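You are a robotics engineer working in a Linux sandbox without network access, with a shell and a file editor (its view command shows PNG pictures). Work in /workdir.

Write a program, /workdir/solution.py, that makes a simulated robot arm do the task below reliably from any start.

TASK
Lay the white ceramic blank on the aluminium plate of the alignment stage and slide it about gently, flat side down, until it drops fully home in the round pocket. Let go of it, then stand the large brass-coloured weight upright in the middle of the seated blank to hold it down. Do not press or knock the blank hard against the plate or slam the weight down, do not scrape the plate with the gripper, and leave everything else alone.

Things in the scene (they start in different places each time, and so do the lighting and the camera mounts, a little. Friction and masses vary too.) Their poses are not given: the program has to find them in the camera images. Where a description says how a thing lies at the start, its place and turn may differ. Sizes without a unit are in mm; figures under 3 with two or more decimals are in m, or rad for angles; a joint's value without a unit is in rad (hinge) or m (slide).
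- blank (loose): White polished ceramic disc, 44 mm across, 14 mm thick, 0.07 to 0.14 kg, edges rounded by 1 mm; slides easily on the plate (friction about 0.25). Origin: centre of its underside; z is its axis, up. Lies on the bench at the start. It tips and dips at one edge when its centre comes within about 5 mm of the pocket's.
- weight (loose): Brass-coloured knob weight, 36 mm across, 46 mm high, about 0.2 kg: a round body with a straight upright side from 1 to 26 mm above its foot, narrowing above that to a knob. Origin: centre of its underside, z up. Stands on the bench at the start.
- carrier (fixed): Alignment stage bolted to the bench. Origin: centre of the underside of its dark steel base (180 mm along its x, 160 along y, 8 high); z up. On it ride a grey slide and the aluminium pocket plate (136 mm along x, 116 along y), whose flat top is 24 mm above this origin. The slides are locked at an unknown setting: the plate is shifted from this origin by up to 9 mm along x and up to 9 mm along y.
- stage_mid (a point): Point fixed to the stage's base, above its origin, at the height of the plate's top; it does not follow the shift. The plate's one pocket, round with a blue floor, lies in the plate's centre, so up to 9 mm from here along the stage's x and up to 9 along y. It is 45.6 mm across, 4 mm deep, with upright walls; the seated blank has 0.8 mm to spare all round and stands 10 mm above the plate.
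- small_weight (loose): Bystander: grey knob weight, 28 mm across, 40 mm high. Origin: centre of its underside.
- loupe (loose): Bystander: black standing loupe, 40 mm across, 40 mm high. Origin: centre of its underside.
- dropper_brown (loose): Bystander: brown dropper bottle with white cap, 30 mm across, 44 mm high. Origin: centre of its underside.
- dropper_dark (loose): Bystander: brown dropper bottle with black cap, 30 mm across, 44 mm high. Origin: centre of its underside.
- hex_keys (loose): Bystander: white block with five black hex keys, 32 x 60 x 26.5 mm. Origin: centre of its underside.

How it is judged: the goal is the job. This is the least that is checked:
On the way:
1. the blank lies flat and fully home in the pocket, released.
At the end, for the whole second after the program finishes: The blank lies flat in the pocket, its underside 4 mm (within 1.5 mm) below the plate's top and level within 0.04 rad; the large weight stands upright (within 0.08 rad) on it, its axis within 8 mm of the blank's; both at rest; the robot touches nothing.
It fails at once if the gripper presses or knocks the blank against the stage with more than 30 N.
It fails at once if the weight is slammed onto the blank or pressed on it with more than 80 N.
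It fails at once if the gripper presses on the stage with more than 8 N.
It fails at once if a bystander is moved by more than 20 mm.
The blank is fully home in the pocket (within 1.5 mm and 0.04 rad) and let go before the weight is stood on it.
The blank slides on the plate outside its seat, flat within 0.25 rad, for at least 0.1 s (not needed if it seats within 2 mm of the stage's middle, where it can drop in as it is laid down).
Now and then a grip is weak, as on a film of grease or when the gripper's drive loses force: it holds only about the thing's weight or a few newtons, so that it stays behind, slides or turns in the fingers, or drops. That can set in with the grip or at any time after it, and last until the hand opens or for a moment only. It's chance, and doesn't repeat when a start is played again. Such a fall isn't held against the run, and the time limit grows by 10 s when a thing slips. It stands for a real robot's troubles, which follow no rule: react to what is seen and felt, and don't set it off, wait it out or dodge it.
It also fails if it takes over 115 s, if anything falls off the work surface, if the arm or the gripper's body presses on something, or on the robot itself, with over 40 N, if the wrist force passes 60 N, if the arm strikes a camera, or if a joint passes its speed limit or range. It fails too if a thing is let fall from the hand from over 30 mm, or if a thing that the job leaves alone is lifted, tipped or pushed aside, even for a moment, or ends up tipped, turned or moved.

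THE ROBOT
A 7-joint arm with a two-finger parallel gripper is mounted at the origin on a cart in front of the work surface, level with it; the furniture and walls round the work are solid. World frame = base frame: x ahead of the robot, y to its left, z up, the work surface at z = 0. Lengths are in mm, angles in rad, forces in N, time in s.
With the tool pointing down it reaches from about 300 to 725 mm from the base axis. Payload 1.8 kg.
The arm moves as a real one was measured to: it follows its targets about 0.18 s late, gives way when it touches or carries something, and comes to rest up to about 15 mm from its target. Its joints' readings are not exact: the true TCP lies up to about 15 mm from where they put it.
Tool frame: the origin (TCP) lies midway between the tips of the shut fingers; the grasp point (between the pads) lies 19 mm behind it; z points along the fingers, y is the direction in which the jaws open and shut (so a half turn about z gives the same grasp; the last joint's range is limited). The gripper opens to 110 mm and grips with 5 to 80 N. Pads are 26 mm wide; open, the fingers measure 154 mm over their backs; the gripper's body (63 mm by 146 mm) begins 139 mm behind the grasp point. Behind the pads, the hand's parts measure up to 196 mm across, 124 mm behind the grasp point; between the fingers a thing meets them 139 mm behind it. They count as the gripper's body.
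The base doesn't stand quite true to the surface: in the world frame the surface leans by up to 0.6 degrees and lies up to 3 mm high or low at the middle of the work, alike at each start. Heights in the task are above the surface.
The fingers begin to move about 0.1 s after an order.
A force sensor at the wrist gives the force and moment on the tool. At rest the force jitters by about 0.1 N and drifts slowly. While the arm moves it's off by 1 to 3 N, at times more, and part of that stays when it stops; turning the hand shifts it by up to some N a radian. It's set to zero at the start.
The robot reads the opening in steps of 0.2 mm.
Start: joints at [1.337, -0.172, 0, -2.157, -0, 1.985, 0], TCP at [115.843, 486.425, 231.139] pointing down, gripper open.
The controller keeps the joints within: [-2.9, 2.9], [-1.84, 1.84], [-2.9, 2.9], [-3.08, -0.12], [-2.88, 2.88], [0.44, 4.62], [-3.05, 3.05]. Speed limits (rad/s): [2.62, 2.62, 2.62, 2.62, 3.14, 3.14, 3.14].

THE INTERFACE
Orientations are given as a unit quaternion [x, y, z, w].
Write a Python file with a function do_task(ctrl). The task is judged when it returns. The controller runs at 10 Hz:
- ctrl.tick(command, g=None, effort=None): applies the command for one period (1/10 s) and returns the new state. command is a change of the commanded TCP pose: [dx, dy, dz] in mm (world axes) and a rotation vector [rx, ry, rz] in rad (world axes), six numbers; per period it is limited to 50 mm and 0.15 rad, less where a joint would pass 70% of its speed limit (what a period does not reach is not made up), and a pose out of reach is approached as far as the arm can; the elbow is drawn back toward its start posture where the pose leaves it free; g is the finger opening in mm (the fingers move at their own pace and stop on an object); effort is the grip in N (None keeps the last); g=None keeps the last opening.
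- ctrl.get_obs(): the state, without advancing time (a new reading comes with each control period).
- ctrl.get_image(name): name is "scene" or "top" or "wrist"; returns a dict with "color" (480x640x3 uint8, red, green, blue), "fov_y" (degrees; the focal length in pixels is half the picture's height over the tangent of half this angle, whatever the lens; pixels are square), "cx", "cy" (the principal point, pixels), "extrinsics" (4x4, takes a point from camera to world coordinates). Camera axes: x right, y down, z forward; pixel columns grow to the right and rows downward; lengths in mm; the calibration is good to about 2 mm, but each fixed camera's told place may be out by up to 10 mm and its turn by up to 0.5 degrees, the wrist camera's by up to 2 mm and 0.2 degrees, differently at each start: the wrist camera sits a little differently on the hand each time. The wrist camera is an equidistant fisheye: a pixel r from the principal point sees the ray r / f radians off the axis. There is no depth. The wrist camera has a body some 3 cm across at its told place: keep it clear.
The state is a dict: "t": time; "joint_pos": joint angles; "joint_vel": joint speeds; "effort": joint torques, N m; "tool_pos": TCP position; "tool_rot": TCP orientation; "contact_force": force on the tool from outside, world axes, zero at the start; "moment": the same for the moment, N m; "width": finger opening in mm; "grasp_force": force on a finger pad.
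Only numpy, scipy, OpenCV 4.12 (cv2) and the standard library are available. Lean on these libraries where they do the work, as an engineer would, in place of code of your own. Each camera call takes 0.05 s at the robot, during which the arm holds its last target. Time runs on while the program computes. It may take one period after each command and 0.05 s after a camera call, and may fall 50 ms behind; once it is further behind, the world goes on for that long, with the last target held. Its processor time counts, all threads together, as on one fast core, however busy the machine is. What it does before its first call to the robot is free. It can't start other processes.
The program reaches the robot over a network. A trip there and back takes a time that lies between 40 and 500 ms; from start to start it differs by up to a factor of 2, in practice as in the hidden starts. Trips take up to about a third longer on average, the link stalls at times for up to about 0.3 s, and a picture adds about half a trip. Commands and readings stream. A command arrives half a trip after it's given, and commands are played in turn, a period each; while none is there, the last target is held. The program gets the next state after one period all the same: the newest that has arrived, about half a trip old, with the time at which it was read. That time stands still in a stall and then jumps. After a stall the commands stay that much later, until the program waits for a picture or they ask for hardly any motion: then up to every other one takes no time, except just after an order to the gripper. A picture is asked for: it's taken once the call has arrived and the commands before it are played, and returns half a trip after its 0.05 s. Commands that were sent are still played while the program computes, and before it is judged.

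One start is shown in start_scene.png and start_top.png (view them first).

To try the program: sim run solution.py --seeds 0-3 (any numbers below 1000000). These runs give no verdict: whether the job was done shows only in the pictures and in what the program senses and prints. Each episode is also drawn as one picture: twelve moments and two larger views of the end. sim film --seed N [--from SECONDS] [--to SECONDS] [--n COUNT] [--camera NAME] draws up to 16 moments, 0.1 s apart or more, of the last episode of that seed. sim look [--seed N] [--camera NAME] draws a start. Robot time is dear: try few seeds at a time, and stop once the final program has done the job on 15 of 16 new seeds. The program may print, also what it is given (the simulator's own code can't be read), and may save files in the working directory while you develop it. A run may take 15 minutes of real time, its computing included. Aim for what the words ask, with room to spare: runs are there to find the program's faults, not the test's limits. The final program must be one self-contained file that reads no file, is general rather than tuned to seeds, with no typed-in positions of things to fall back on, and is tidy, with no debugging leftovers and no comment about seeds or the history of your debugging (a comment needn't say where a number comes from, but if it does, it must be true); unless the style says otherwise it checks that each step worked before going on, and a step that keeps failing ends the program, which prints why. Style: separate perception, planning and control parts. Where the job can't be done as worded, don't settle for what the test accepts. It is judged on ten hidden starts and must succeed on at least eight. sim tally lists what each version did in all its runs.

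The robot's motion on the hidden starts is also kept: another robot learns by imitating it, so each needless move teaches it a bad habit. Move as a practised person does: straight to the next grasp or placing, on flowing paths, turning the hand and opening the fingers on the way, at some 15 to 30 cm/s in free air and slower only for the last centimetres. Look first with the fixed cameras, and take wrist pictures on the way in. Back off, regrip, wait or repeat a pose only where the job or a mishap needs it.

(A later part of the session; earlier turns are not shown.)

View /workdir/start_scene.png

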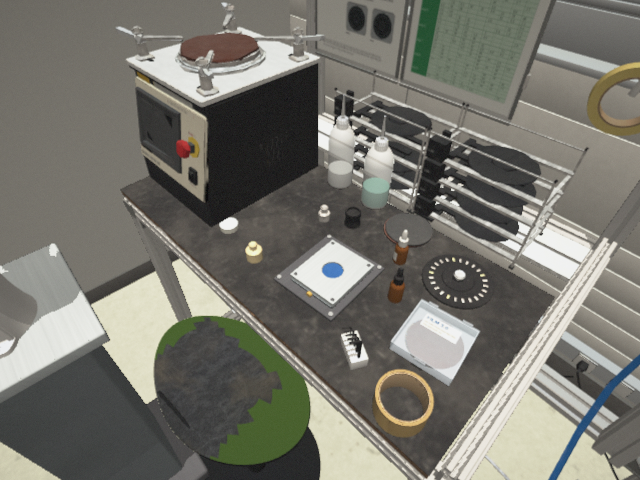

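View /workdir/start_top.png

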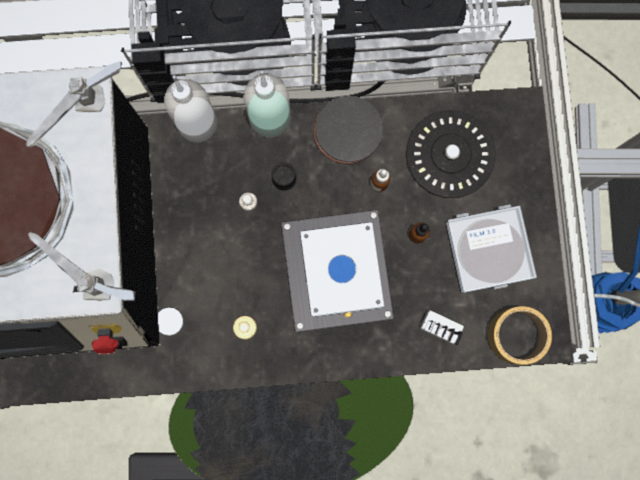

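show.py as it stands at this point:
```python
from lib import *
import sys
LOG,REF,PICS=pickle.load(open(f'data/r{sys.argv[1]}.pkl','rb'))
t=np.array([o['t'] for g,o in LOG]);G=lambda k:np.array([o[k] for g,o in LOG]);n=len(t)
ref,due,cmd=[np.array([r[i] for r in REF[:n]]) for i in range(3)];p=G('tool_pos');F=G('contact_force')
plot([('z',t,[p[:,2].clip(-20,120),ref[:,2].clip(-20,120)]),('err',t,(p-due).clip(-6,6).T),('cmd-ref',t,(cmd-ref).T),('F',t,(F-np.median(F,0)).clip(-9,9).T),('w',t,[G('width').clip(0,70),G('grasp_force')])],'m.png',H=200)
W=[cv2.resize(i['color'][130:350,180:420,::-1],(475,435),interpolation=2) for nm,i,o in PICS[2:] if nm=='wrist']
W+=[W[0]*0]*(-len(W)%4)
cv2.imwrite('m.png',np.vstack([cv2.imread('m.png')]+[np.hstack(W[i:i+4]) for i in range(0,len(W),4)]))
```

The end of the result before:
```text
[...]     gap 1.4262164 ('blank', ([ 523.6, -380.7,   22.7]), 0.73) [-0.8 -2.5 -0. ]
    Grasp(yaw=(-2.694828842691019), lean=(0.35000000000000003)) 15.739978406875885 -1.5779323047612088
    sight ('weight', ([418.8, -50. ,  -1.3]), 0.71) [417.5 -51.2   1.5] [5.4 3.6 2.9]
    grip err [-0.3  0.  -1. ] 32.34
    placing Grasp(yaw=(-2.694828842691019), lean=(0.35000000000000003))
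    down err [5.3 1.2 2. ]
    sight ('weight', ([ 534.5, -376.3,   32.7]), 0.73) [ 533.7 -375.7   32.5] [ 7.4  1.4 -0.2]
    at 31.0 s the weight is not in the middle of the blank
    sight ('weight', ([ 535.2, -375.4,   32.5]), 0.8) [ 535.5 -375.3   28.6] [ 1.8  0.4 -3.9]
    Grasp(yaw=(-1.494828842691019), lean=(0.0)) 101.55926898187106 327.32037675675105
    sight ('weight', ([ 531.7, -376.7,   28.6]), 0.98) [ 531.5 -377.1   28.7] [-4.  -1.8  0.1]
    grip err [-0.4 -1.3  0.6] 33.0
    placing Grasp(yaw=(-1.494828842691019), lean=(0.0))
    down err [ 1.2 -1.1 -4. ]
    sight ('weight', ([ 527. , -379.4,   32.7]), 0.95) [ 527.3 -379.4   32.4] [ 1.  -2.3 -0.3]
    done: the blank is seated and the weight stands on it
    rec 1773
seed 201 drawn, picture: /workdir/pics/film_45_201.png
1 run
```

```bash
cd /workdir && python3 -c "
import pickle,numpy as np
np.set_printoptions(precision=1,suppress=True,linewidth=200)
L,R,P=pickle.load(open('data/r1773.pkl','rb'))
for (g,o),r in zip(L,R):
    if 23.5<o['t']<31 or 38<o['t']<44: print(round(o['t'],1),g,round(o['width'],1),'ref',r[0],'pos-ref',np.array(o['tool_pos'])-r[0],'cmd-ref',r[2]-r[0],'F',np.array(o['contact_force']),np.round(o['joint_vel'],2)*10)
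"; python3 show.py 1773
```

View /workdir/m.png

```text
23.6 0 32.3 ref [423.  -49.4  18.7] pos-ref [-0.2  0.8 -6.9] cmd-ref [ 0.3 -1.3 10.4] F [-0.2 -1.  -0.1] [ 0.5  0.  -0.5 -0.  -0.   0.  -0. ]
23.6 0 32.3 ref [423.1 -52.3  30. ] pos-ref [ -0.3   3.8 -18.2] cmd-ref [-0.1 -1.5 12.5] F [ 0.1 -1.1 -0.4] [ 0.5  0.  -0.5 -0.   0.   0.1 -0. ]
23.7 0 32.3 ref [423.6 -58.9  44.4] pos-ref [ -0.6  10.5 -32.6] cmd-ref [-0.1 -2.9 12. ] F [ 0.2 -1.2 -0.7] [ 0.5  0.  -0.4  0.  -0.   0.  -0. ]
23.8 0 32.3 ref [424.3 -68.8  57.3] pos-ref [ -1.3  20.5 -45.5] cmd-ref [-0.2 -4.2  9. ] F [ 0.  -1.2 -1. ] [ 0.5 -0.  -0.5 -0.   0.   0.   0. ]
23.9 0 32.3 ref [425.4 -82.9  64.8] pos-ref [ -2.4  34.7 -53. ] cmd-ref [-0.1 -4.9  5.2] F [-0.4 -0.7 -2.1] [ 0.  -0.  -0.2 -0.  -0.8  0.  -0. ]
24.0 0 32.3 ref [428.  -99.   65.8] pos-ref [ -4.3  49.3 -52.8] cmd-ref [ 7.8 -5.4 -0.4] F [-1.2 -1.8 -3.6] [-0.2 -0.8 -0.7  0.  -5.2 -0.6  3.8]
24.1 0 32.3 ref [ 432.1 -114.8   66.4] pos-ref [ -6.2  63.6 -48.3] cmd-ref [ 7.9 -3.9  0.6] F [ 0.2 -0.4 -3.9] [-1.7 -2.5 -0.1  0.  -8.1 -2.5  6. ]
24.2 0 32.3 ref [ 436.9 -130.4   66.9] pos-ref [ -8.1  75.6 -36.8] cmd-ref [ 6.4 -3.1  2.7] F [ 1.3  0.7 -3.2] [-2.9 -4.1 -0.4  0.  -8.1 -4.2  5.3]
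24.4 0 32.3 ref [ 442.1 -145.8   67.3] pos-ref [-11.9  82.6 -22.4] cmd-ref [ 4.9 -3.7  3.1] F [ 1.4 -2.  -1.8] [-3.1 -4.2 -1.3  0.  -5.7 -4.1  2.3]
24.4 0 32.3 ref [ 447.6 -161.2   67.6] pos-ref [-18.3  85.6 -11.7] cmd-ref [ 4.4 -4.4  2.4] F [-0.2 -1.9 -0.9] [-2.4 -2.4 -2.3  0.3 -3.4 -2.7  0. ]
24.6 0 32.3 ref [ 453.2 -176.5   67.8] pos-ref [-23.6  86.8  -6.3] cmd-ref [ 4.7 -4.5  2. ] F [-0.7 -1.  -2.3] [-1.4  0.4 -2.7  1.5 -2.1 -1.5 -0.9]
24.6 0 32.3 ref [ 458.9 -191.8   68. ] pos-ref [-27.4  88.6  -3.5] cmd-ref [ 5.1 -4.5  2.2] F [-0.7 -1.1 -1.2] [-1.4  1.2 -2.4  2.2 -2.2 -1.6 -1. ]
24.8 0 32.3 ref [ 464.8 -207.    68.2] pos-ref [-30.2  90.4  -1.3] cmd-ref [ 5.1 -4.6  2.4] F [ 0.1 -1.5 -1.8] [-1.3  1.8 -2.3  2.8 -2.  -1.7 -1.3]
24.9 0 32.3 ref [ 470.7 -222.3   68.3] pos-ref [-32.3  91.4   0.5] cmd-ref [ 4.9 -4.7  2.3] F [ 1.1 -0.8 -1.6] [-1.3  2.3 -2.3  3.2 -1.5 -1.6 -1.8]
24.9 0 32.3 ref [ 476.7 -237.4   68.5] pos-ref [-36.5 100.3   1. ] cmd-ref [ 4.8 -4.8  2. ] F [ 0.7 -1.2 -2.3] [-1.3  2.6 -2.3  3.4 -1.2 -1.6 -2. ]
25.1 0 32.3 ref [ 482.7 -252.6   68.6] pos-ref [-34.9  90.9   1.9] cmd-ref [ 4.5 -4.9  2. ] F [ 0.5 -1.1 -1.4] [-1.2  3.3 -1.9  3.9 -0.8 -1.5 -2. ]
25.1 0 32.3 ref [ 488.7 -267.8   68.7] pos-ref [-35.2  90.7   1.8] cmd-ref [ 4.6 -4.9  2. ] F [ 0.1 -1.8 -2. ] [-1.2  3.5 -1.5  4.2 -0.7 -1.6 -1.8]
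25.3 0 32.3 ref [ 494.8 -282.9   68.7] pos-ref [-34.7  89.4   1.7] cmd-ref [ 4.3 -5.   2.2] F [-0.2 -0.5 -1.9] [-1.3  3.5 -1.3  4.4 -0.5 -1.7 -1.7]
25.4 0 32.3 ref [ 500.9 -298.1   68.8] pos-ref [-35.2  90.7   1.7] cmd-ref [ 3.9 -5.2  2.4] F [-0.1 -1.5 -1.9] [-1.4  3.5 -1.   4.4 -0.4 -1.8 -1.6]
25.4 0 32.3 ref [ 506.9 -313.2   68.8] pos-ref [-35.8  91.9   1.6] cmd-ref [ 3.5 -5.3  2.5] F [-0.3 -2.2 -2.1] [-1.5  3.5 -0.9  4.5 -0.4 -1.8 -1.5]
25.6 0 32.3 ref [ 513.  -328.4   68.9] pos-ref [-35.4  90.7   1.5] cmd-ref [ 3.3 -5.3  2.7] F [ 0.9 -1.2 -2.9] [-1.6  3.5 -0.7  4.6 -0.4 -1.9 -1.3]
25.6 0 32.3 ref [ 519.1 -343.5   68.9] pos-ref [-35.7  90.6   1.5] cmd-ref [ 3.1 -5.3  2.8] F [ 0.5 -1.5 -2.1] [-1.7  3.5 -0.5  4.7 -0.4 -2.  -1.2]
25.7 0 32.3 ref [ 525.1 -358.3   68.9] pos-ref [-36.6  92.8   1.7] cmd-ref [ 2.9 -5.1  2.9] F [ 1.1 -1.6 -2. ] [-1.7  3.4 -0.3  4.8 -0.5 -2.  -1. ]
25.9 0 32.3 ref [ 529.4 -369.1   68.9] pos-ref [-34.2  86.    1.9] cmd-ref [ 1.9 -2.9  2.9] F [-0.6 -0.8 -1.9] [-1.8  3.5 -0.1  4.9 -0.5 -2.1 -0.8]
25.9 0 32.3 ref [ 531.4 -374.    68.9] pos-ref [-33.3  83.3   2.1] cmd-ref [ 0.9 -0.5  2.8] F [-0.2 -1.9 -2.7] [-1.8  3.5 -0.1  5.  -0.6 -2.1 -0.7]
26.0 0 32.3 ref [ 531.6 -374.7   68.9] pos-ref [-25.9  63.7   2.4] cmd-ref [ 0.8 -0.1  2.7] F [-1.4 -0.3 -1.9] [-1.9  3.5 -0.   5.1 -0.7 -2.2 -0.6]
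26.1 0 32.3 ref [ 531.6 -374.7   68.5] pos-ref [-19.4  46.    3.1] cmd-ref [ 1.9 -2.   2.3] F [ 0.8 -0.8 -1.1] [-1.8  3.5 -0.   5.3 -0.7 -2.2 -0.4]
26.2 0 32.3 ref [ 531.6 -374.7   66. ] pos-ref [-15.4  34.6   5.7] cmd-ref [ 4.7 -3.4  1.1] F [-0.2 -0.1 -3. ] [-1.7  3.5 -0.   5.3 -0.7 -2.2 -0.3]
26.4 0 32.3 ref [ 531.6 -374.7   61.9] pos-ref [-9.8 17.4  9.3] cmd-ref [ 7.6 -3.5  1.4] F [-0.5 -2.  -1.9] [-1.3  2.8 -0.   4.1 -0.6 -1.5 -0.1]
26.4 0 32.3 ref [ 531.6 -374.7   57.9] pos-ref [-7.3  9.  12.1] cmd-ref [ 8.  -2.5  1.8] F [ 1.2 -2.6 -0.9] [-1.1  1.9  0.4  2.5 -0.5 -0.8  0. ]
26.5 0 32.3 ref [ 531.6 -374.7   53.9] pos-ref [-5.7  5.1 14.8] cmd-ref [ 8.3 -1.8  3. ] F [ 0.8 -2.  -2.7] [-0.9  1.1  0.7  1.3 -0.4 -0.4 -0. ]
26.6 0 32.3 ref [ 531.6 -374.7   49.8] pos-ref [-4.7  3.9 18. ] cmd-ref [ 8.7 -2.2  4. ] F [ 0.7 -1.4 -2.3] [-0.8  0.8  0.9  0.9 -0.3 -0.1 -0. ]
26.8 0 32.3 ref [ 531.6 -374.7   47.3] pos-ref [-1.8  4.  18.6] cmd-ref [ 9.2 -3.4  5.3] F [ 0.6 -1.5 -1.2] [-1.   0.6  1.2  0.4  0.   0.  -0. ]
26.9 0 32.3 ref [ 531.6 -374.7   46.9] pos-ref [-1.1  5.2 16.3] cmd-ref [ 8.8 -4.6  6.4] F [ 0.3 -1.6 -1.7] [-1.   0.6  1.2  0.1 -0.   0.3  0. ]
26.9 0 32.3 ref [ 531.6 -374.7   46.9] pos-ref [-0.8  5.7 13.5] cmd-ref [ 9.1 -6.1  6.1] F [ 0.8 -1.3 -2. ] [-0.9  0.7  1.1 -0.  -0.   0.6 -0. ]
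27.0 0 32.3 ref [ 531.6 -374.7   46.9] pos-ref [-0.4  6.2 10. ] cmd-ref [ 9.2 -6.9  5.6] F [ 0.3 -1.2 -2.2] [-0.8  0.7  1.  -0.   0.   0.7 -0.1]
27.1 0 32.3 ref [ 531.6 -374.7   46.9] pos-ref [0.2 6.5 5.7] cmd-ref [ 8.8 -7.1  5.3] F [ 0.5 -0.6 -1.7] [-0.8  0.6  0.9  0.  -0.   0.6 -0.1]
27.2 0 32.3 ref [ 531.6 -374.7   46.9] pos-ref [0.4 6.5 3.9] cmd-ref [ 8.3 -7.2  5.1] F [ 0.3 -0.8 -2.5] [-0.8  0.5  0.8  0.   0.   0.4 -0.1]
27.3 0 32.3 ref [ 531.6 -374.7   46.9] pos-ref [0.7 5.9 2.2] cmd-ref [ 7.9 -7.4  4.9] F [ 0.2 -1.  -1.9] [-0.8  0.3  0.7  0.2 -0.   0.1 -0.1]
27.4 0 32.3 ref [ 531.6 -374.7   46.9] pos-ref [0.9 5.4 2.1] cmd-ref [ 7.4 -7.6  4.8] F [-0.3 -0.9 -1.8] [-0.8  0.2  0.6  0.3 -0.  -0.  -0.1]
27.5 0 32.3 ref [ 531.6 -374.7   46.9] pos-ref [1.8 3.1 2.9] cmd-ref [ 7.  -7.9  4.3] F [-0. -1. -2.] [-0.7  0.1  0.6  0.3  0.  -0.  -0.1]
27.6 0 32.3 ref [ 531.6 -374.7   46.9] pos-ref [2.5 2.1 3.4] cmd-ref [ 6.3 -7.5  3.5] F [ 0.1 -1.2 -2.4] [-0.6  0.1  0.6  0.1 -0.1  0.   0. ]
27.7 0 32.3 ref [ 531.6 -374.7   45.4] pos-ref [2.6 1.8 4.8] cmd-ref [ 6.3 -7.3  2.4] F [ 0.1 -1.4 -2.1] [-0.6  0.1  0.6  0.1 -0.2 -0.  -0. ]
27.9 0 32.3 ref [ 531.6 -374.7   43.9] pos-ref [2.3 1.9 5.9] cmd-ref [ 6.1 -6.7  3.1] F [ 0.1 -1.3 -2.2] [-0.6  0.1  0.5 -0.  -0.3 -0.  -0. ]
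27.9 0 32.3 ref [ 531.6 -374.7   42.4] pos-ref [1.9 1.8 7.2] cmd-ref [ 6.2 -6.3  3.6] F [-0.  -1.2 -2.1] [-0.5  0.   0.5 -0.  -0.4  0.  -0. ]
28.1 0 32.3 ref [ 531.6 -374.7   40.9] pos-ref [1.4 1.7 8.4] cmd-ref [ 6.3 -5.8  3.9] F [-0.  -1.1 -2. ] [-0.5  0.   0.5  0.  -0.3  0.  -0. ]
28.1 0 32.3 ref [ 531.6 -374.7   39.4] pos-ref [1.2 1.7 9.7] cmd-ref [ 6.6 -5.4  4.1] F [-0.1 -0.9 -1.7] [-0.5  0.1  0.5  0.  -0.3  0.  -0. ]
28.2 0 32.3 ref [ 531.6 -374.7   37.9] pos-ref [ 1.5  1.4 10.3] cmd-ref [ 6.7 -5.   4.3] F [ 0.4 -1.  -1.8] [-0.5  0.3  0.6 -0.  -0.   0.4  0. ]
28.3 0 32.3 ref [ 531.6 -374.7   36.4] pos-ref [ 2.   1.3 10.9] cmd-ref [ 6.3 -4.7  4.3] F [ 0.2 -1.1 -2.5] [-0.5  0.3  0.6 -0.   0.   0.4 -0. ]
28.4 0 32.3 ref [ 531.6 -374.7   34.9] pos-ref [ 2.5  1.4 10.6] cmd-ref [ 5.8 -4.3  4.3] F [ 0.2 -1.3 -1.9] [-0.5  0.3  0.6  0.  -0.   0.3 -0. ]
28.5 0 32.3 ref [ 531.6 -374.7   33.4] pos-ref [ 3.3  1.6 11.7] cmd-ref [ 5.1 -4.1  4.2] F [-0.1 -1.2 -0.2] [-0.5  0.   0.6  0.   0.   0.3  0. ]
28.6 0 32.3 ref [ 531.6 -374.7   31.9] pos-ref [ 3.8  1.5 13.2] cmd-ref [ 4.3 -3.9  4.1] F [-0.3 -0.8 -0.1] [-0.5  0.1  0.5 -0.  -0.   0.2  0. ]
28.8 0 32.3 ref [ 531.6 -374.7   30.4] pos-ref [ 4.5  1.4 14.6] cmd-ref [ 3.5 -3.6  4. ] F [-0.6 -1.  -0.1] [-0.5  0.1  0.5  0.  -0.   0.2  0. ]
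28.8 0 32.3 ref [ 531.6 -374.7   28.9] pos-ref [ 4.7  1.3 16.1] cmd-ref [ 2.7 -3.2  3.9] F [-0.2 -0.9  1. ] [-0.4  0.   0.5 -0.   0.   0.2  0. ]
28.9 0 32.3 ref [ 531.6 -374.7   27.4] pos-ref [ 5.3  1.2 17.5] cmd-ref [ 2.  -2.7  3.7] F [-1.1 -0.8  1.7] [-0.4  0.   0.4  0.  -0.   0.2 -0. ]
29.1 54.3 32.3 ref [ 536.9 -373.5   44.9] pos-ref [ 0.4 -0.1 -0. ] cmd-ref [ 0.2 -0.7  1.4] F [-0.6 -0.7  2.5] [-0.4  0.1  0.5  0.   0.   0.2  0. ]
29.1 54.3 32.3 ref [ 536.9 -373.5   44.9] pos-ref [ 0.6 -0.2 -0.1] cmd-ref [-0.5 -0.9  1.2] F [-0.7 -0.7  3.2] [-0.4  0.   0.4  0.   0.   0.1  0. ]
29.2 54.3 32.3 ref [ 536.9 -373.5   44.9] pos-ref [ 0.9 -0.4 -0.2] cmd-ref [-1.1 -1.1  1.1] F [-0.8 -0.6  3.4] [-0.4  0.1  0.4  0.   0.   0.2 -0. ]
29.4 54.3 32.3 ref [ 536.9 -373.5   44.9] pos-ref [ 1.3 -0.6 -0.2] cmd-ref [-1.2 -0.9  1.2] F [-1.1 -0.4  4.3] [-0.4  0.   0.4  0.   0.   0.2 -0. ]
29.4 54.3 32.3 ref [ 536.9 -373.5   44.9] pos-ref [ 1.4 -0.6 -0.3] cmd-ref [-1.6 -0.7  1.3] F [-0.7 -0.4  5. ] [-0.1 -0.   0.1  0.  -0.6  0.  -0. ]
29.5 54.3 46.7 ref [ 536.9 -373.5   44.9] pos-ref [ 0.6 -0.4 -0.8] cmd-ref [-1.9 -0.5  1.5] F [ 0.3 -2.2 -0.9] [ 0.  -0.1  0.3  0.  -2.2  0.1  0.6]
29.6 54.3 53.5 ref [ 536.9 -373.5   44.9] pos-ref [-0.5  0.1 -1.5] cmd-ref [-1.7 -0.6  1.9] F [ 0.7 -1.3 -0.2] [ 0.   0.   0.3  0.  -1.5  0.   0.9]
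29.8 54.3 54.3 ref [ 536.7 -373.6   45.5] pos-ref [-0.9  0.7 -2.7] cmd-ref [-1.9 -0.4  3.4] F [ 0.1 -1.2  0.3] [-0.  -0.   0.1  0.  -0.7 -0.   0.6]
29.9 54.3 54.3 ref [ 535.1 -374.4   50.4] pos-ref [ 0.4  1.6 -7.8] cmd-ref [-3.6  0.3  6.4] F [ 0.2 -1.4 -0.1] [-0.  -0.   0.  -0.  -0.3  0.   0.4]
29.9 54.3 54.3 ref [ 531.6 -376.    61.1] pos-ref [  3.8   3.3 -18.6] cmd-ref [-6.   0.6  8.2] F [ 0.3 -1.6  0. ] [-0.   0.   0.   0.  -0.2 -0.   0.3]
30.1 54.3 54.3 ref [ 526.8 -378.3   75.4] pos-ref [  8.4   5.8 -33.1] cmd-ref [-7.2  0.7  8. ] F [ 0.2 -1.6 -0.4] [ 0.  -0.   0.  -0.  -0.2  0.   0.2]
30.1 54.3 54.3 ref [ 522.1 -380.6   89.8] pos-ref [ 13.2   8.2 -47.4] cmd-ref [-6.5  0.9  5.9] F [ 0.3 -1.6  0.1] [-0.  -0.   0.1 -0.  -0.2  0.   0.2]
30.2 54.3 54.3 ref [ 518.6 -382.3  100.5] pos-ref [ 16.8   9.8 -57.7] cmd-ref [-5.4  1.3  2.5] F [ 0.6 -1.3 -0.5] [-0.  -0.2  0.   0.  -0.2  0.   0.3]
30.3 54.3 54.3 ref [ 517.  -383.   105.4] pos-ref [ 18.6  10.  -60.1] cmd-ref [-4.4  1.8 -0.6] F [ 0.  -1.6 -1.2] [-0.1 -0.8  0.  -0.  -0.4 -0.7  0.4]
30.4 54.3 54.3 ref [ 516.8 -383.1  106. ] pos-ref [ 17.8   9.5 -54.1] cmd-ref [-4.4  1.9 -1.5] F [ 1.6 -1.9 -1.4] [-0.5 -1.7 -0.  -0.  -0.6 -1.8  0.4]
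38.1 0 54.3 ref [ 531.5 -377.1   35.7] pos-ref [-0.5 -1.4  0.9] cmd-ref [-0.2  1.9 -1.5] F [ 0.9 -1.8  0.2] [ 0.1  0.  -0.1 -0.  -0.   0.   0. ]
38.2 0 54.3 ref [ 531.5 -377.1   35.7] pos-ref [-0.5 -1.4  0.8] cmd-ref [ 0.   2.2 -1.4] F [ 0.6 -1.9  0.1] [ 0.1  0.  -0.1 -0.  -0.   0.   0. ]
38.3 0 52.6 ref [ 531.5 -377.1   35.7] pos-ref [-0.6 -1.4  0.7] cmd-ref [ 0.2  2.6 -1.3] F [ 0.9 -1.9  0.3] [ 0.1 -0.  -0.1  0.   0.1 -0.  -0. ]
38.4 0 33.0 ref [ 531.5 -377.1   35.7] pos-ref [-0.5 -1.3  0.6] cmd-ref [ 0.5  3.1 -1.2] F [ 0.5 -1.3  2.4] [ 0.1  0.  -0.1  0.  -0.   0.  -0.1]
38.5 0 33.0 ref [ 531.5 -377.1   35.7] pos-ref [-0.4 -1.3  0.6] cmd-ref [ 0.6  3.5 -1.1] F [ 0.2 -1.4  1.6] [ 0.1 -0.  -0.1 -0.   0.2  0.  -0.1]
38.6 0 33.0 ref [ 531.5 -377.2   36.5] pos-ref [-0.5 -1.2 -0.2] cmd-ref [1.5 3.1 4.1] F [ 0.1 -1.5  2.3] [ 0.   0.  -0.1 -0.   0.2  0.  -0.1]
38.7 0 33.0 ref [ 531.6 -377.8   42.1] pos-ref [-0.6 -0.6 -5.8] cmd-ref [ 0.3  3.8 10.4] F [ 0.  -1.7  2.6] [ 0.   0.  -0.1  0.   0.2  0.  -0.1]
38.8 0 33.0 ref [ 531.6 -378.3   50.7] pos-ref [ -0.6  -0.  -14.4] cmd-ref [ 2.5  2.1 11.6] F [-0.1 -2.   2.5] [ 0.1 -0.  -0.1 -0.   0.2  0.  -0.1]
38.9 0 33.0 ref [ 527.3 -378.3   54. ] pos-ref [  3.8  -0.1 -17.7] cmd-ref [-4.1  5.3  6.1] F [ 0.4 -2.2  0.4] [ 0.  -0.  -0.1  0.   0.2 -0.  -0.1]
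39.0 0 33.0 ref [ 526.5 -378.3   54.3] pos-ref [  5.    0.2 -17.5] cmd-ref [-0.6  5.   4.8] F [ 0.5 -1.9 -2.2] [ 0.  -0.1  0.  -0.   0.5  0.  -0.2]
39.1 0 33.0 ref [ 526.5 -378.3   53.9] pos-ref [  5.9   0.6 -15.2] cmd-ref [-0.3  4.7  5.3] F [ 1.3 -1.5 -2.1] [ 0.  -0.6 -0.  -0.   0.4 -0.4 -0.2]
39.2 0 33.0 ref [ 526.5 -378.3   51.3] pos-ref [ 5.8  0.5 -6.4] cmd-ref [1.4 2.7 2.8] F [ 1.3 -1.8 -1.4] [-0.  -1.2 -0.2  0.   0.3 -1.  -0.3]
39.3 0 33.0 ref [ 526.5 -378.3   47.3] pos-ref [ 4.9 -0.9  4.6] cmd-ref [3.  1.  0.1] F [-0.  -1.7 -1. ] [ 0.  -1.  -0.3 -0.1  0.2 -0.6 -0.3]
39.4 0 33.0 ref [ 526.5 -378.3   44.6] pos-ref [ 4.5 -1.9 10.3] cmd-ref [3.2 1.4 1.5] F [ 0.4 -2.2 -0.9] [ 0.  -0.4 -0.1 -0.   0.1 -0.2 -0.2]
39.5 0 33.0 ref [ 526.5 -378.3   44.3] pos-ref [ 4.4 -2.2 11.4] cmd-ref [2.2 1.9 3.4] F [ 0.7 -1.6 -1. ] [-0.  -0.  -0.  -0.2  0.1 -0.  -0.1]
39.5 0 33.0 ref [ 526.5 -378.3   44.3] pos-ref [ 3.8 -1.8 10.8] cmd-ref [1.3 2.3 3.5] F [ 1.3 -1.9 -1.6] [-0.   0.  -0.  -0.4  0.1 -0.  -0.1]
39.7 0 33.0 ref [ 526.5 -378.3   44.3] pos-ref [ 1.  -0.3  7.3] cmd-ref [0.9 2.5 3.4] F [ 1.3 -1.4 -1.6] [ 0.   0.3 -0.1 -0.3  0.   0.3 -0.1]
39.8 0 33.0 ref [ 526.5 -378.3   44.3] pos-ref [0.1 0.2 4.1] cmd-ref [1.9 1.9 3.2] F [ 1.5 -1.8 -2.1] [ 0.1  0.3 -0.1 -0.2 -0.   0.4 -0. ]
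39.9 0 33.0 ref [ 526.5 -378.3   44.3] pos-ref [-0.4  0.5  2.2] cmd-ref [2.2 1.7 3. ] F [ 0.9 -2.  -1.9] [ 0.1  0.  -0.1 -0.2  0.   0.2 -0. ]
40.0 0 33.0 ref [ 526.5 -378.3   42.8] pos-ref [-0.5  0.7  3.3] cmd-ref [3.  1.1 1.4] F [ 0.8 -1.9 -1.9] [ 0.1  0.  -0.  -0.1  0.   0.1 -0.1]
40.1 0 33.0 ref [ 526.5 -378.3   41.3] pos-ref [-0.5  0.6  4.7] cmd-ref [3.1 0.8 1.7] F [ 0.6 -1.8 -1.7] [ 0.  -0.  -0.   0.   0.1  0.  -0.1]
40.2 0 33.0 ref [ 526.5 -378.3   39.8] pos-ref [-0.5  0.5  6.3] cmd-ref [3.2 0.7 1.9] F [ 0.8 -1.7 -1.6] [ 0.  -0.  -0.1 -0.   0.   0.  -0. ]
40.3 0 33.0 ref [ 526.5 -378.3   38.3] pos-ref [-0.5  0.5  7.7] cmd-ref [3.2 0.7 2. ] F [ 0.6 -1.8 -1.8] [ 0.1 -0.  -0.1  0.   0.1  0.  -0.1]
40.4 0 33.0 ref [ 526.5 -378.3   36.8] pos-ref [-0.3  0.4  9. ] cmd-ref [3.2 0.6 2.1] F [ 0.9 -1.9 -1.5] [ 0.1  0.1 -0.1  0.   0.   0.2 -0. ]
40.5 0 33.0 ref [ 526.5 -378.3   35.3] pos-ref [-0.3  0.3  9.7] cmd-ref [3.1 0.5 2.2] F [ 0.5 -2.1 -2. ] [ 0.1  0.2 -0.1  0.   0.   0.2 -0. ]
40.6 0 33.0 ref [ 526.5 -378.3   33.8] pos-ref [-0.3  0.1  9.5] cmd-ref [3.1 0.5 2.2] F [ 0.4 -1.9 -1.1] [ 0.1  0.3 -0.1  0.  -0.   0.3 -0. ]
40.6 0 33.0 ref [ 526.5 -378.3   32.3] pos-ref [-0.1  0.  10. ] cmd-ref [3.1 0.5 2.2] F [ 1.4 -1.9 -1.2] [ 0.1  0.3 -0.1 -0.  -0.   0.3  0. ]
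40.7 0 33.0 ref [ 526.5 -378.3   30.8] pos-ref [-0.1 -0.1 10.2] cmd-ref [3.  0.5 2.2] F [ 0.4 -1.7 -1.5] [ 0.   0.3 -0.1  0.   0.   0.3 -0. ]
40.9 0 33.0 ref [ 526.5 -378.3   29.3] pos-ref [ 0.  -0.2  9.4] cmd-ref [3.  0.5 2.2] F [ 0.8 -2.2 -2. ] [ 0.1  0.3 -0.1  0.  -0.   0.3 -0. ]
41.0 0 33.0 ref [ 526.5 -378.3   27.8] pos-ref [ 0.1 -0.3  9.4] cmd-ref [2.9 0.6 2.3] F [ 0.8 -2.  -1.5] [ 0.1  0.3 -0.1 -0.   0.   0.3 -0. ]
41.1 0 33.0 ref [ 526.5 -378.3   26.3] pos-ref [ 0.3 -0.4 10.2] cmd-ref [2.9 0.6 2.3] F [ 1.  -2.1  1. ] [ 0.1  0.  -0.1 -0.   0.   0.2 -0. ]
41.1 0 33.0 ref [ 526.5 -378.3   24.8] pos-ref [ 0.5 -0.6 11.7] cmd-ref [2.7 0.7 2.3] F [ 0.8 -1.8  0.8] [ 0.1  0.  -0.1 -0.   0.   0.1  0. ]
41.3 0 33.0 ref [ 526.5 -378.3   23.3] pos-ref [ 0.7 -0.7 13.2] cmd-ref [2.6 0.8 2.2] F [ 0.  -1.5  1.4] [ 0.1 -0.  -0.   0.   0.   0.   0. ]
41.4 0 33.0 ref [ 526.5 -378.3   22.3] pos-ref [ 0.8 -0.7 14.1] cmd-ref [2.5 0.9 2.4] F [-0.1 -1.9  2.4] [ 0.   0.  -0.  -0.   0.   0.1 -0. ]
41.5 0 33.0 ref [ 526.5 -378.3   22.3] pos-ref [ 0.9 -0.8 14.1] cmd-ref [2.4 1.  2.7] F [-0.3 -1.2  3.4] [ 0.  -0.  -0.1 -0.   0.   0.1 -0. ]
41.6 0 33.0 ref [ 526.5 -378.3   22.3] pos-ref [ 1.  -0.9 14. ] cmd-ref [2.3 1.2 2. ] F [-0.3 -1.2  4. ] [ 0.  -0.  -0.  -0.   0.   0.1 -0. ]
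41.7 0 33.0 ref [ 526.5 -378.3   22.3] pos-ref [ 1.1 -1.  14. ] cmd-ref [2.2 1.3 1. ] F [-0.6 -1.   4.9] [ 0.  -0.  -0.  -0.  -0.   0.1 -0. ]
41.8 0 33.0 ref [ 526.5 -378.3   22.3] pos-ref [ 1.2 -1.1 14. ] cmd-ref [ 2.2  1.4 -0.3] F [-0.5 -1.   5.1] [ 0. -0. -0.  0.  0.  0. -0.]
41.9 54.3 33.0 ref [ 527.7 -379.4   36.3] pos-ref [ 0. -0. -0.] cmd-ref [ 0.5 -0.3  1.4] F [-0.6 -0.7  5.3] [ 0.  0. -0. -0.  0.  0. -0.]
41.9 54.3 33.0 ref [ 527.7 -379.4   36.3] pos-ref [ 0.1 -0.  -0. ] cmd-ref [ 0.5 -0.2  1.4] F [-0.6 -1.2  5.7] [ 0.  0. -0. -0.  0.  0. -0.]
42.1 54.3 33.0 ref [ 527.7 -379.4   36.3] pos-ref [ 0.1 -0.1 -0. ] cmd-ref [ 0.4 -0.1  1.4] F [-0.8 -0.9  7. ] [ 0.   0.  -0.  -0.   0.   0.1 -0. ]
42.2 54.3 34.6 ref [ 527.7 -379.4   36.3] pos-ref [ 0.2 -0.2 -0. ] cmd-ref [0.4 0.  1.5] F [ 0.9 -1.4  1.8] [ 0.2  0.1 -0.1 -0.  -0.   0.  -0. ]
42.3 54.3 50.7 ref [ 527.7 -379.4   36.3] pos-ref [-0.  -0.4 -0.1] cmd-ref [0.3 0.1 1.5] F [ 0.8 -2.3  0.9] [ 0.4  0.  -0.4 -0.  -0.  -0.   0. ]
42.4 54.3 53.8 ref [ 527.7 -379.4   36.3] pos-ref [-0.2 -0.6 -0.1] cmd-ref [0.4 0.4 1.5] F [ 0.6 -1.8  0.5] [ 0.2  0.  -0.2 -0.  -0.  -0.  -0. ]
42.5 54.3 54.3 ref [ 527.7 -379.4   36.9] pos-ref [-0.3 -0.7 -0.8] cmd-ref [0.1 1.  2.4] F [ 0.6 -1.7  0.4] [ 0.1  0.  -0.1 -0.  -0.  -0.   0. ]
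42.6 54.3 54.3 ref [ 527.7 -379.4   42.1] pos-ref [-0.3 -0.8 -5.9] cmd-ref [-0.5  1.9  7. ] F [ 0.2 -1.8  0.1] [ 0. -0. -0. -0.  0.  0.  0.]
42.7 54.3 54.3 ref [ 527.7 -379.4   53.5] pos-ref [ -0.3  -0.8 -17.3] cmd-ref [1.4 1.2 9.6] F [ 0.5 -1.8  0.1] [ 0. -0. -0. -0.  0. -0.  0.]
42.7 54.3 54.3 ref [ 527.7 -379.4   68.8] pos-ref [ -0.3  -0.8 -32.6] cmd-ref [1.8 1.8 9.6] F [ 0.7 -1.8  0.5] [ 0.  0. -0. -0.  0. -0. -0.]
42.9 54.3 54.3 ref [ 527.7 -379.4   84. ] pos-ref [ -0.3  -0.9 -47.7] cmd-ref [2.2 2.3 7.3] F [ 0.1 -1.9 -0.2] [ 0.  -0.1 -0.   0.   0.  -0.  -0. ]
43.0 54.3 54.3 ref [ 527.7 -379.4   95.4] pos-ref [ -0.3  -0.9 -57.6] cmd-ref [2.2 2.4 3.7] F [ 1.  -1.9 -0.6] [ 0.  -0.6 -0.   0.1  0.  -0.8  0. ]
43.1 54.3 54.3 ref [ 527.7 -379.4  100.6] pos-ref [ -0.2  -1.2 -54.5] cmd-ref [2.2 2.5 0.4] F [ 0.8 -2.5 -0.6] [ 0.  -1.4 -0.   1.  -0.  -2.3 -0. ]
43.2 54.3 54.3 ref [ 527.7 -379.4  101.3] pos-ref [  0.5  -2.  -40.5] cmd-ref [ 2.2  2.7 -0.4] F [ 1.4 -2.3 -0.1] [ 0.  -2.  -0.   1.2  0.1 -3.1 -0. ]
```

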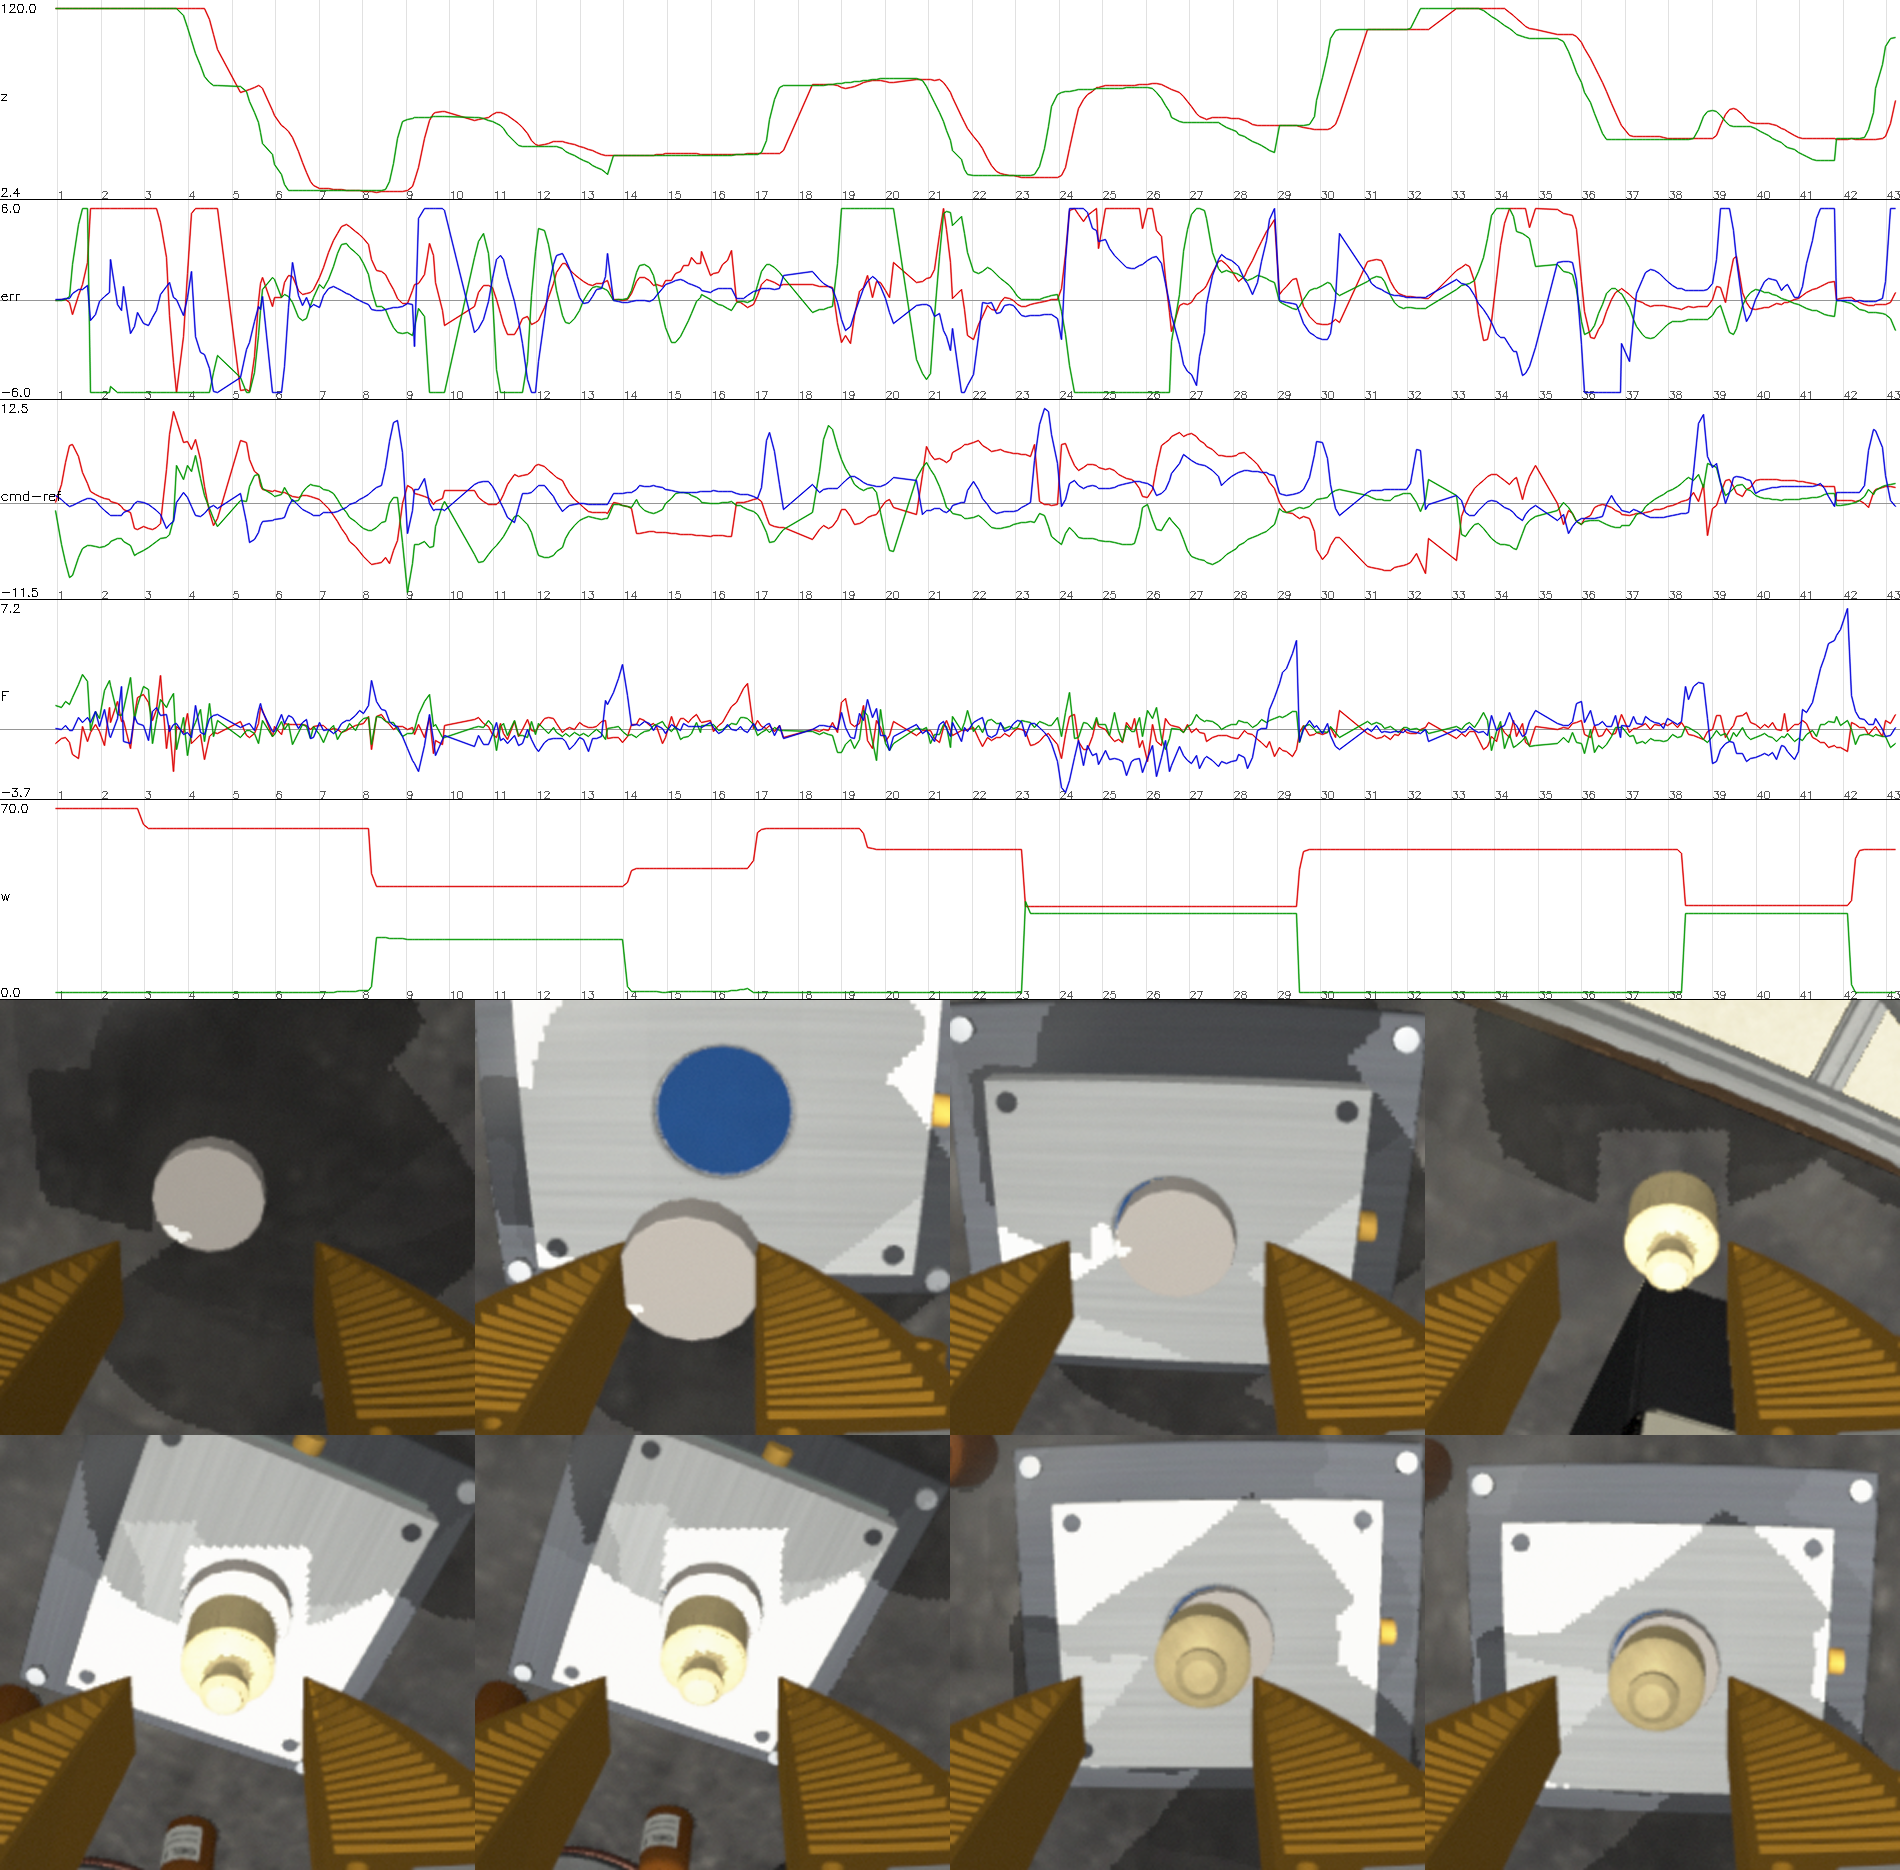

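```bash
cd /workdir && cat tpath.py lib.py | head -90; ls data | head -5; ls data | wc -l
```

```text
from tp import *
exec(open('src/planning.py').read())
m=find_machine(View(load(3)['top']))
def chk(P,u,r0,r1,lf):
  a0=hand_angles(r0);st=np.array([0,lf,lf]);return arm_clearance(P,hand_rotation(a0+np.clip((u[:,None]-st)/(.95-st),0,1)*(hand_angles(r1)-a0)),m).round()
for b,r in (([530,-100,0],Grasp(-1.5,.56).rotation),([647,-60,0],Grasp(-1.5,.56).rotation),([470,-120,0],Grasp(-2.1,.35).rotation),([444,-118,0],Grasp(-1.5,0).rotation),([690,-190,0],Grasp(-1.5,0.14).rotation),([500,-50,14],draw_rotation(m)),([650,-40,14],draw_rotation(m)),([450,-55,14],draw_rotation(m))):
  st=np.array([116,487,232.]);P,u=smooth_path([st]+route_round(m,st,b+r.apply([0,0,-72])),280)
  print(chk(P,u,Grasp(1.337,0).rotation,r,.5)[14:])
print('after draw')
for x in (460,530,590,660):
  b=np.array([x,0,0.]);b+=m.outward*(40-m.wall_distance(b));r0=draw_rotation(m);g,c=choose_grasp(BLANK,b,np.array([550,-300,24]),m,np.zeros((1,3)));st=b+14*UP+8*m.outward
  P,u=smooth_path([st,st+r0.apply([0,0,-35]),b+g.offset(BLANK)+65/g.back[2]*g.back],280,1.6);print(g,c.round(),chk(P,u,r0,g.rotation,0))
print('to weight')
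for p,w in (([580,-205,24],[540,-80,0]),([650,-190,24],[478,-122,0]),([480,-220,24],[700,-83,0]),([500,-350,24],[467,-67,0]),([600,-230,24],[424,-78,0])):
  p=np.array(p,float);w=np.array(w,float);g0,_=choose_grasp(BLANK,p,p,m,np.zeros((1,3)));g,c=choose_grasp(WEIGHT,w,p,m,np.zeros((1,3)))
  P,u=smooth_path([p+g0.offset(BLANK)+45*g0.back,w+g.offset(WEIGHT)+65/g.back[2]*g.back],280,.5);print(g,c.round(),chk(P,u,g0.rotation,g.rotation,0))
  P,u=smooth_path(np.array([w,w+42*g.back/g.back[2],p+24*UP])+g.offset(WEIGHT),170);print('   ',chk(P,u,g.rotation,g.rotation,0))
import numpy as np, cv2, pickle
np.set_printoptions(precision=2,suppress=True,linewidth=160)
def proj(im,P,fish=False):
    E=im['extrinsics']; f=240/np.tan(np.radians(im['fov_y'])/2)
    p=(np.asarray(P,float)-E[:3,3])@E[:3,:3]
    if fish:
        r=np.hypot(p[...,0],p[...,1]); th=np.arctan2(r,p[...,2]); uv=p[...,:2]*(th/np.maximum(r,1e-9))[...,None]
    else: uv=p[...,:2]/p[...,2:]
    return uv*f+[im['cx'],im['cy']]
def ray(im,uv,fish=False):
    E=im['extrinsics']; f=240/np.tan(np.radians(im['fov_y'])/2)
    q=(np.asarray(uv,float)-[im['cx'],im['cy']])/f
    if fish:
        th=np.linalg.norm(q); d=np.r_[q*np.sinc(th/np.pi),np.cos(th)]
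    else: d=np.r_[q,1]
    d=E[:3,:3]@d
    return E[:3,3],d/np.linalg.norm(d)
def onz(im,uv,z,fish=False):
    o,d=ray(im,uv,fish); return o+d*(z-o[2])/d[2]
def tri(rs):
    A=sum(np.eye(3)-np.outer(d,d) for o,d in rs); b=sum((np.eye(3)-np.outer(d,d))@o for o,d in rs)
    p=np.linalg.solve(A,b); return p,[np.linalg.norm(np.cross(p-o,d)) for o,d in rs]
def load(k): return pickle.load(open(f'data/start{k:02d}.pkl','rb'))
from scipy.spatial.transform import Rotation as R
DH=[(0,333,0),(0,0,-1),(0,316,1),(82.5,0,1),(-82.5,384,-1),(0,0,1),(88,0,1)]
def fk(q):
    T=np.eye(4);F=[]
    for (a,d,al),t in zip(DH,q):
        A=np.eye(4);A[:3,:3]=R.from_euler('XZ',[al*np.pi/2,t]).as_matrix();A[:3,3]=R.from_euler('x',al*np.pi/2).apply([a,0,d]);T=T@A;F.append(T)
    p=T[:3,3]+348.3*T[:3,2]
    J=np.array([np.r_[np.cross(f[:3,2],p-f[:3,3]),f[:3,2]] for f in F]).T
    return p,T[:3,:3],J
def plot(series,fn,W=1900,H=170):
    ims=[]
    for name,t,ys in series:
        im=np.full((H,W,3),255,np.uint8); ys=[np.asarray(y,float) for y in ys]
        lo=min(np.nanmin(y) for y in ys); hi=max(np.nanmax(y) for y in ys)+1e-9
        X=lambda t_:((np.asarray(t_)-t[0])/(t[-1]-t[0])*(W-60)+55); Y=lambda y:(H-8-(y-lo)/(hi-lo)*(H-16))
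        for s in range(int(t[0])+1,int(t[-1])+1): cv2.line(im,(int(X(s)),0),(int(X(s)),H),(225,225,225)); cv2.putText(im,str(s),(int(X(s)),H-2),0,.35,(90,90,90))
        if lo<0<hi: cv2.line(im,(0,int(Y(0))),(W,int(Y(0))),(150,150,150))
        for y,c in zip(ys,[(0,0,220),(0,150,0),(220,0,0),(0,0,0)]): cv2.polylines(im,[np.c_[X(t),Y(y)].astype(np.int32)],False,c,1,16)
        cv2.putText(im,'%.1f'%hi,(0,12),0,.4,0);cv2.putText(im,'%.1f'%lo,(0,H-4),0,.4,0);cv2.putText(im,name,(0,H//2),0,.45,0); cv2.line(im,(0,H-1),(W,H-1),0); ims.append(im)
    cv2.imwrite(fn,np.vstack(ims))
p1.pkl
r10895.pkl
r11038.pkl
r1773.pkl
r2262.pkl
30
```

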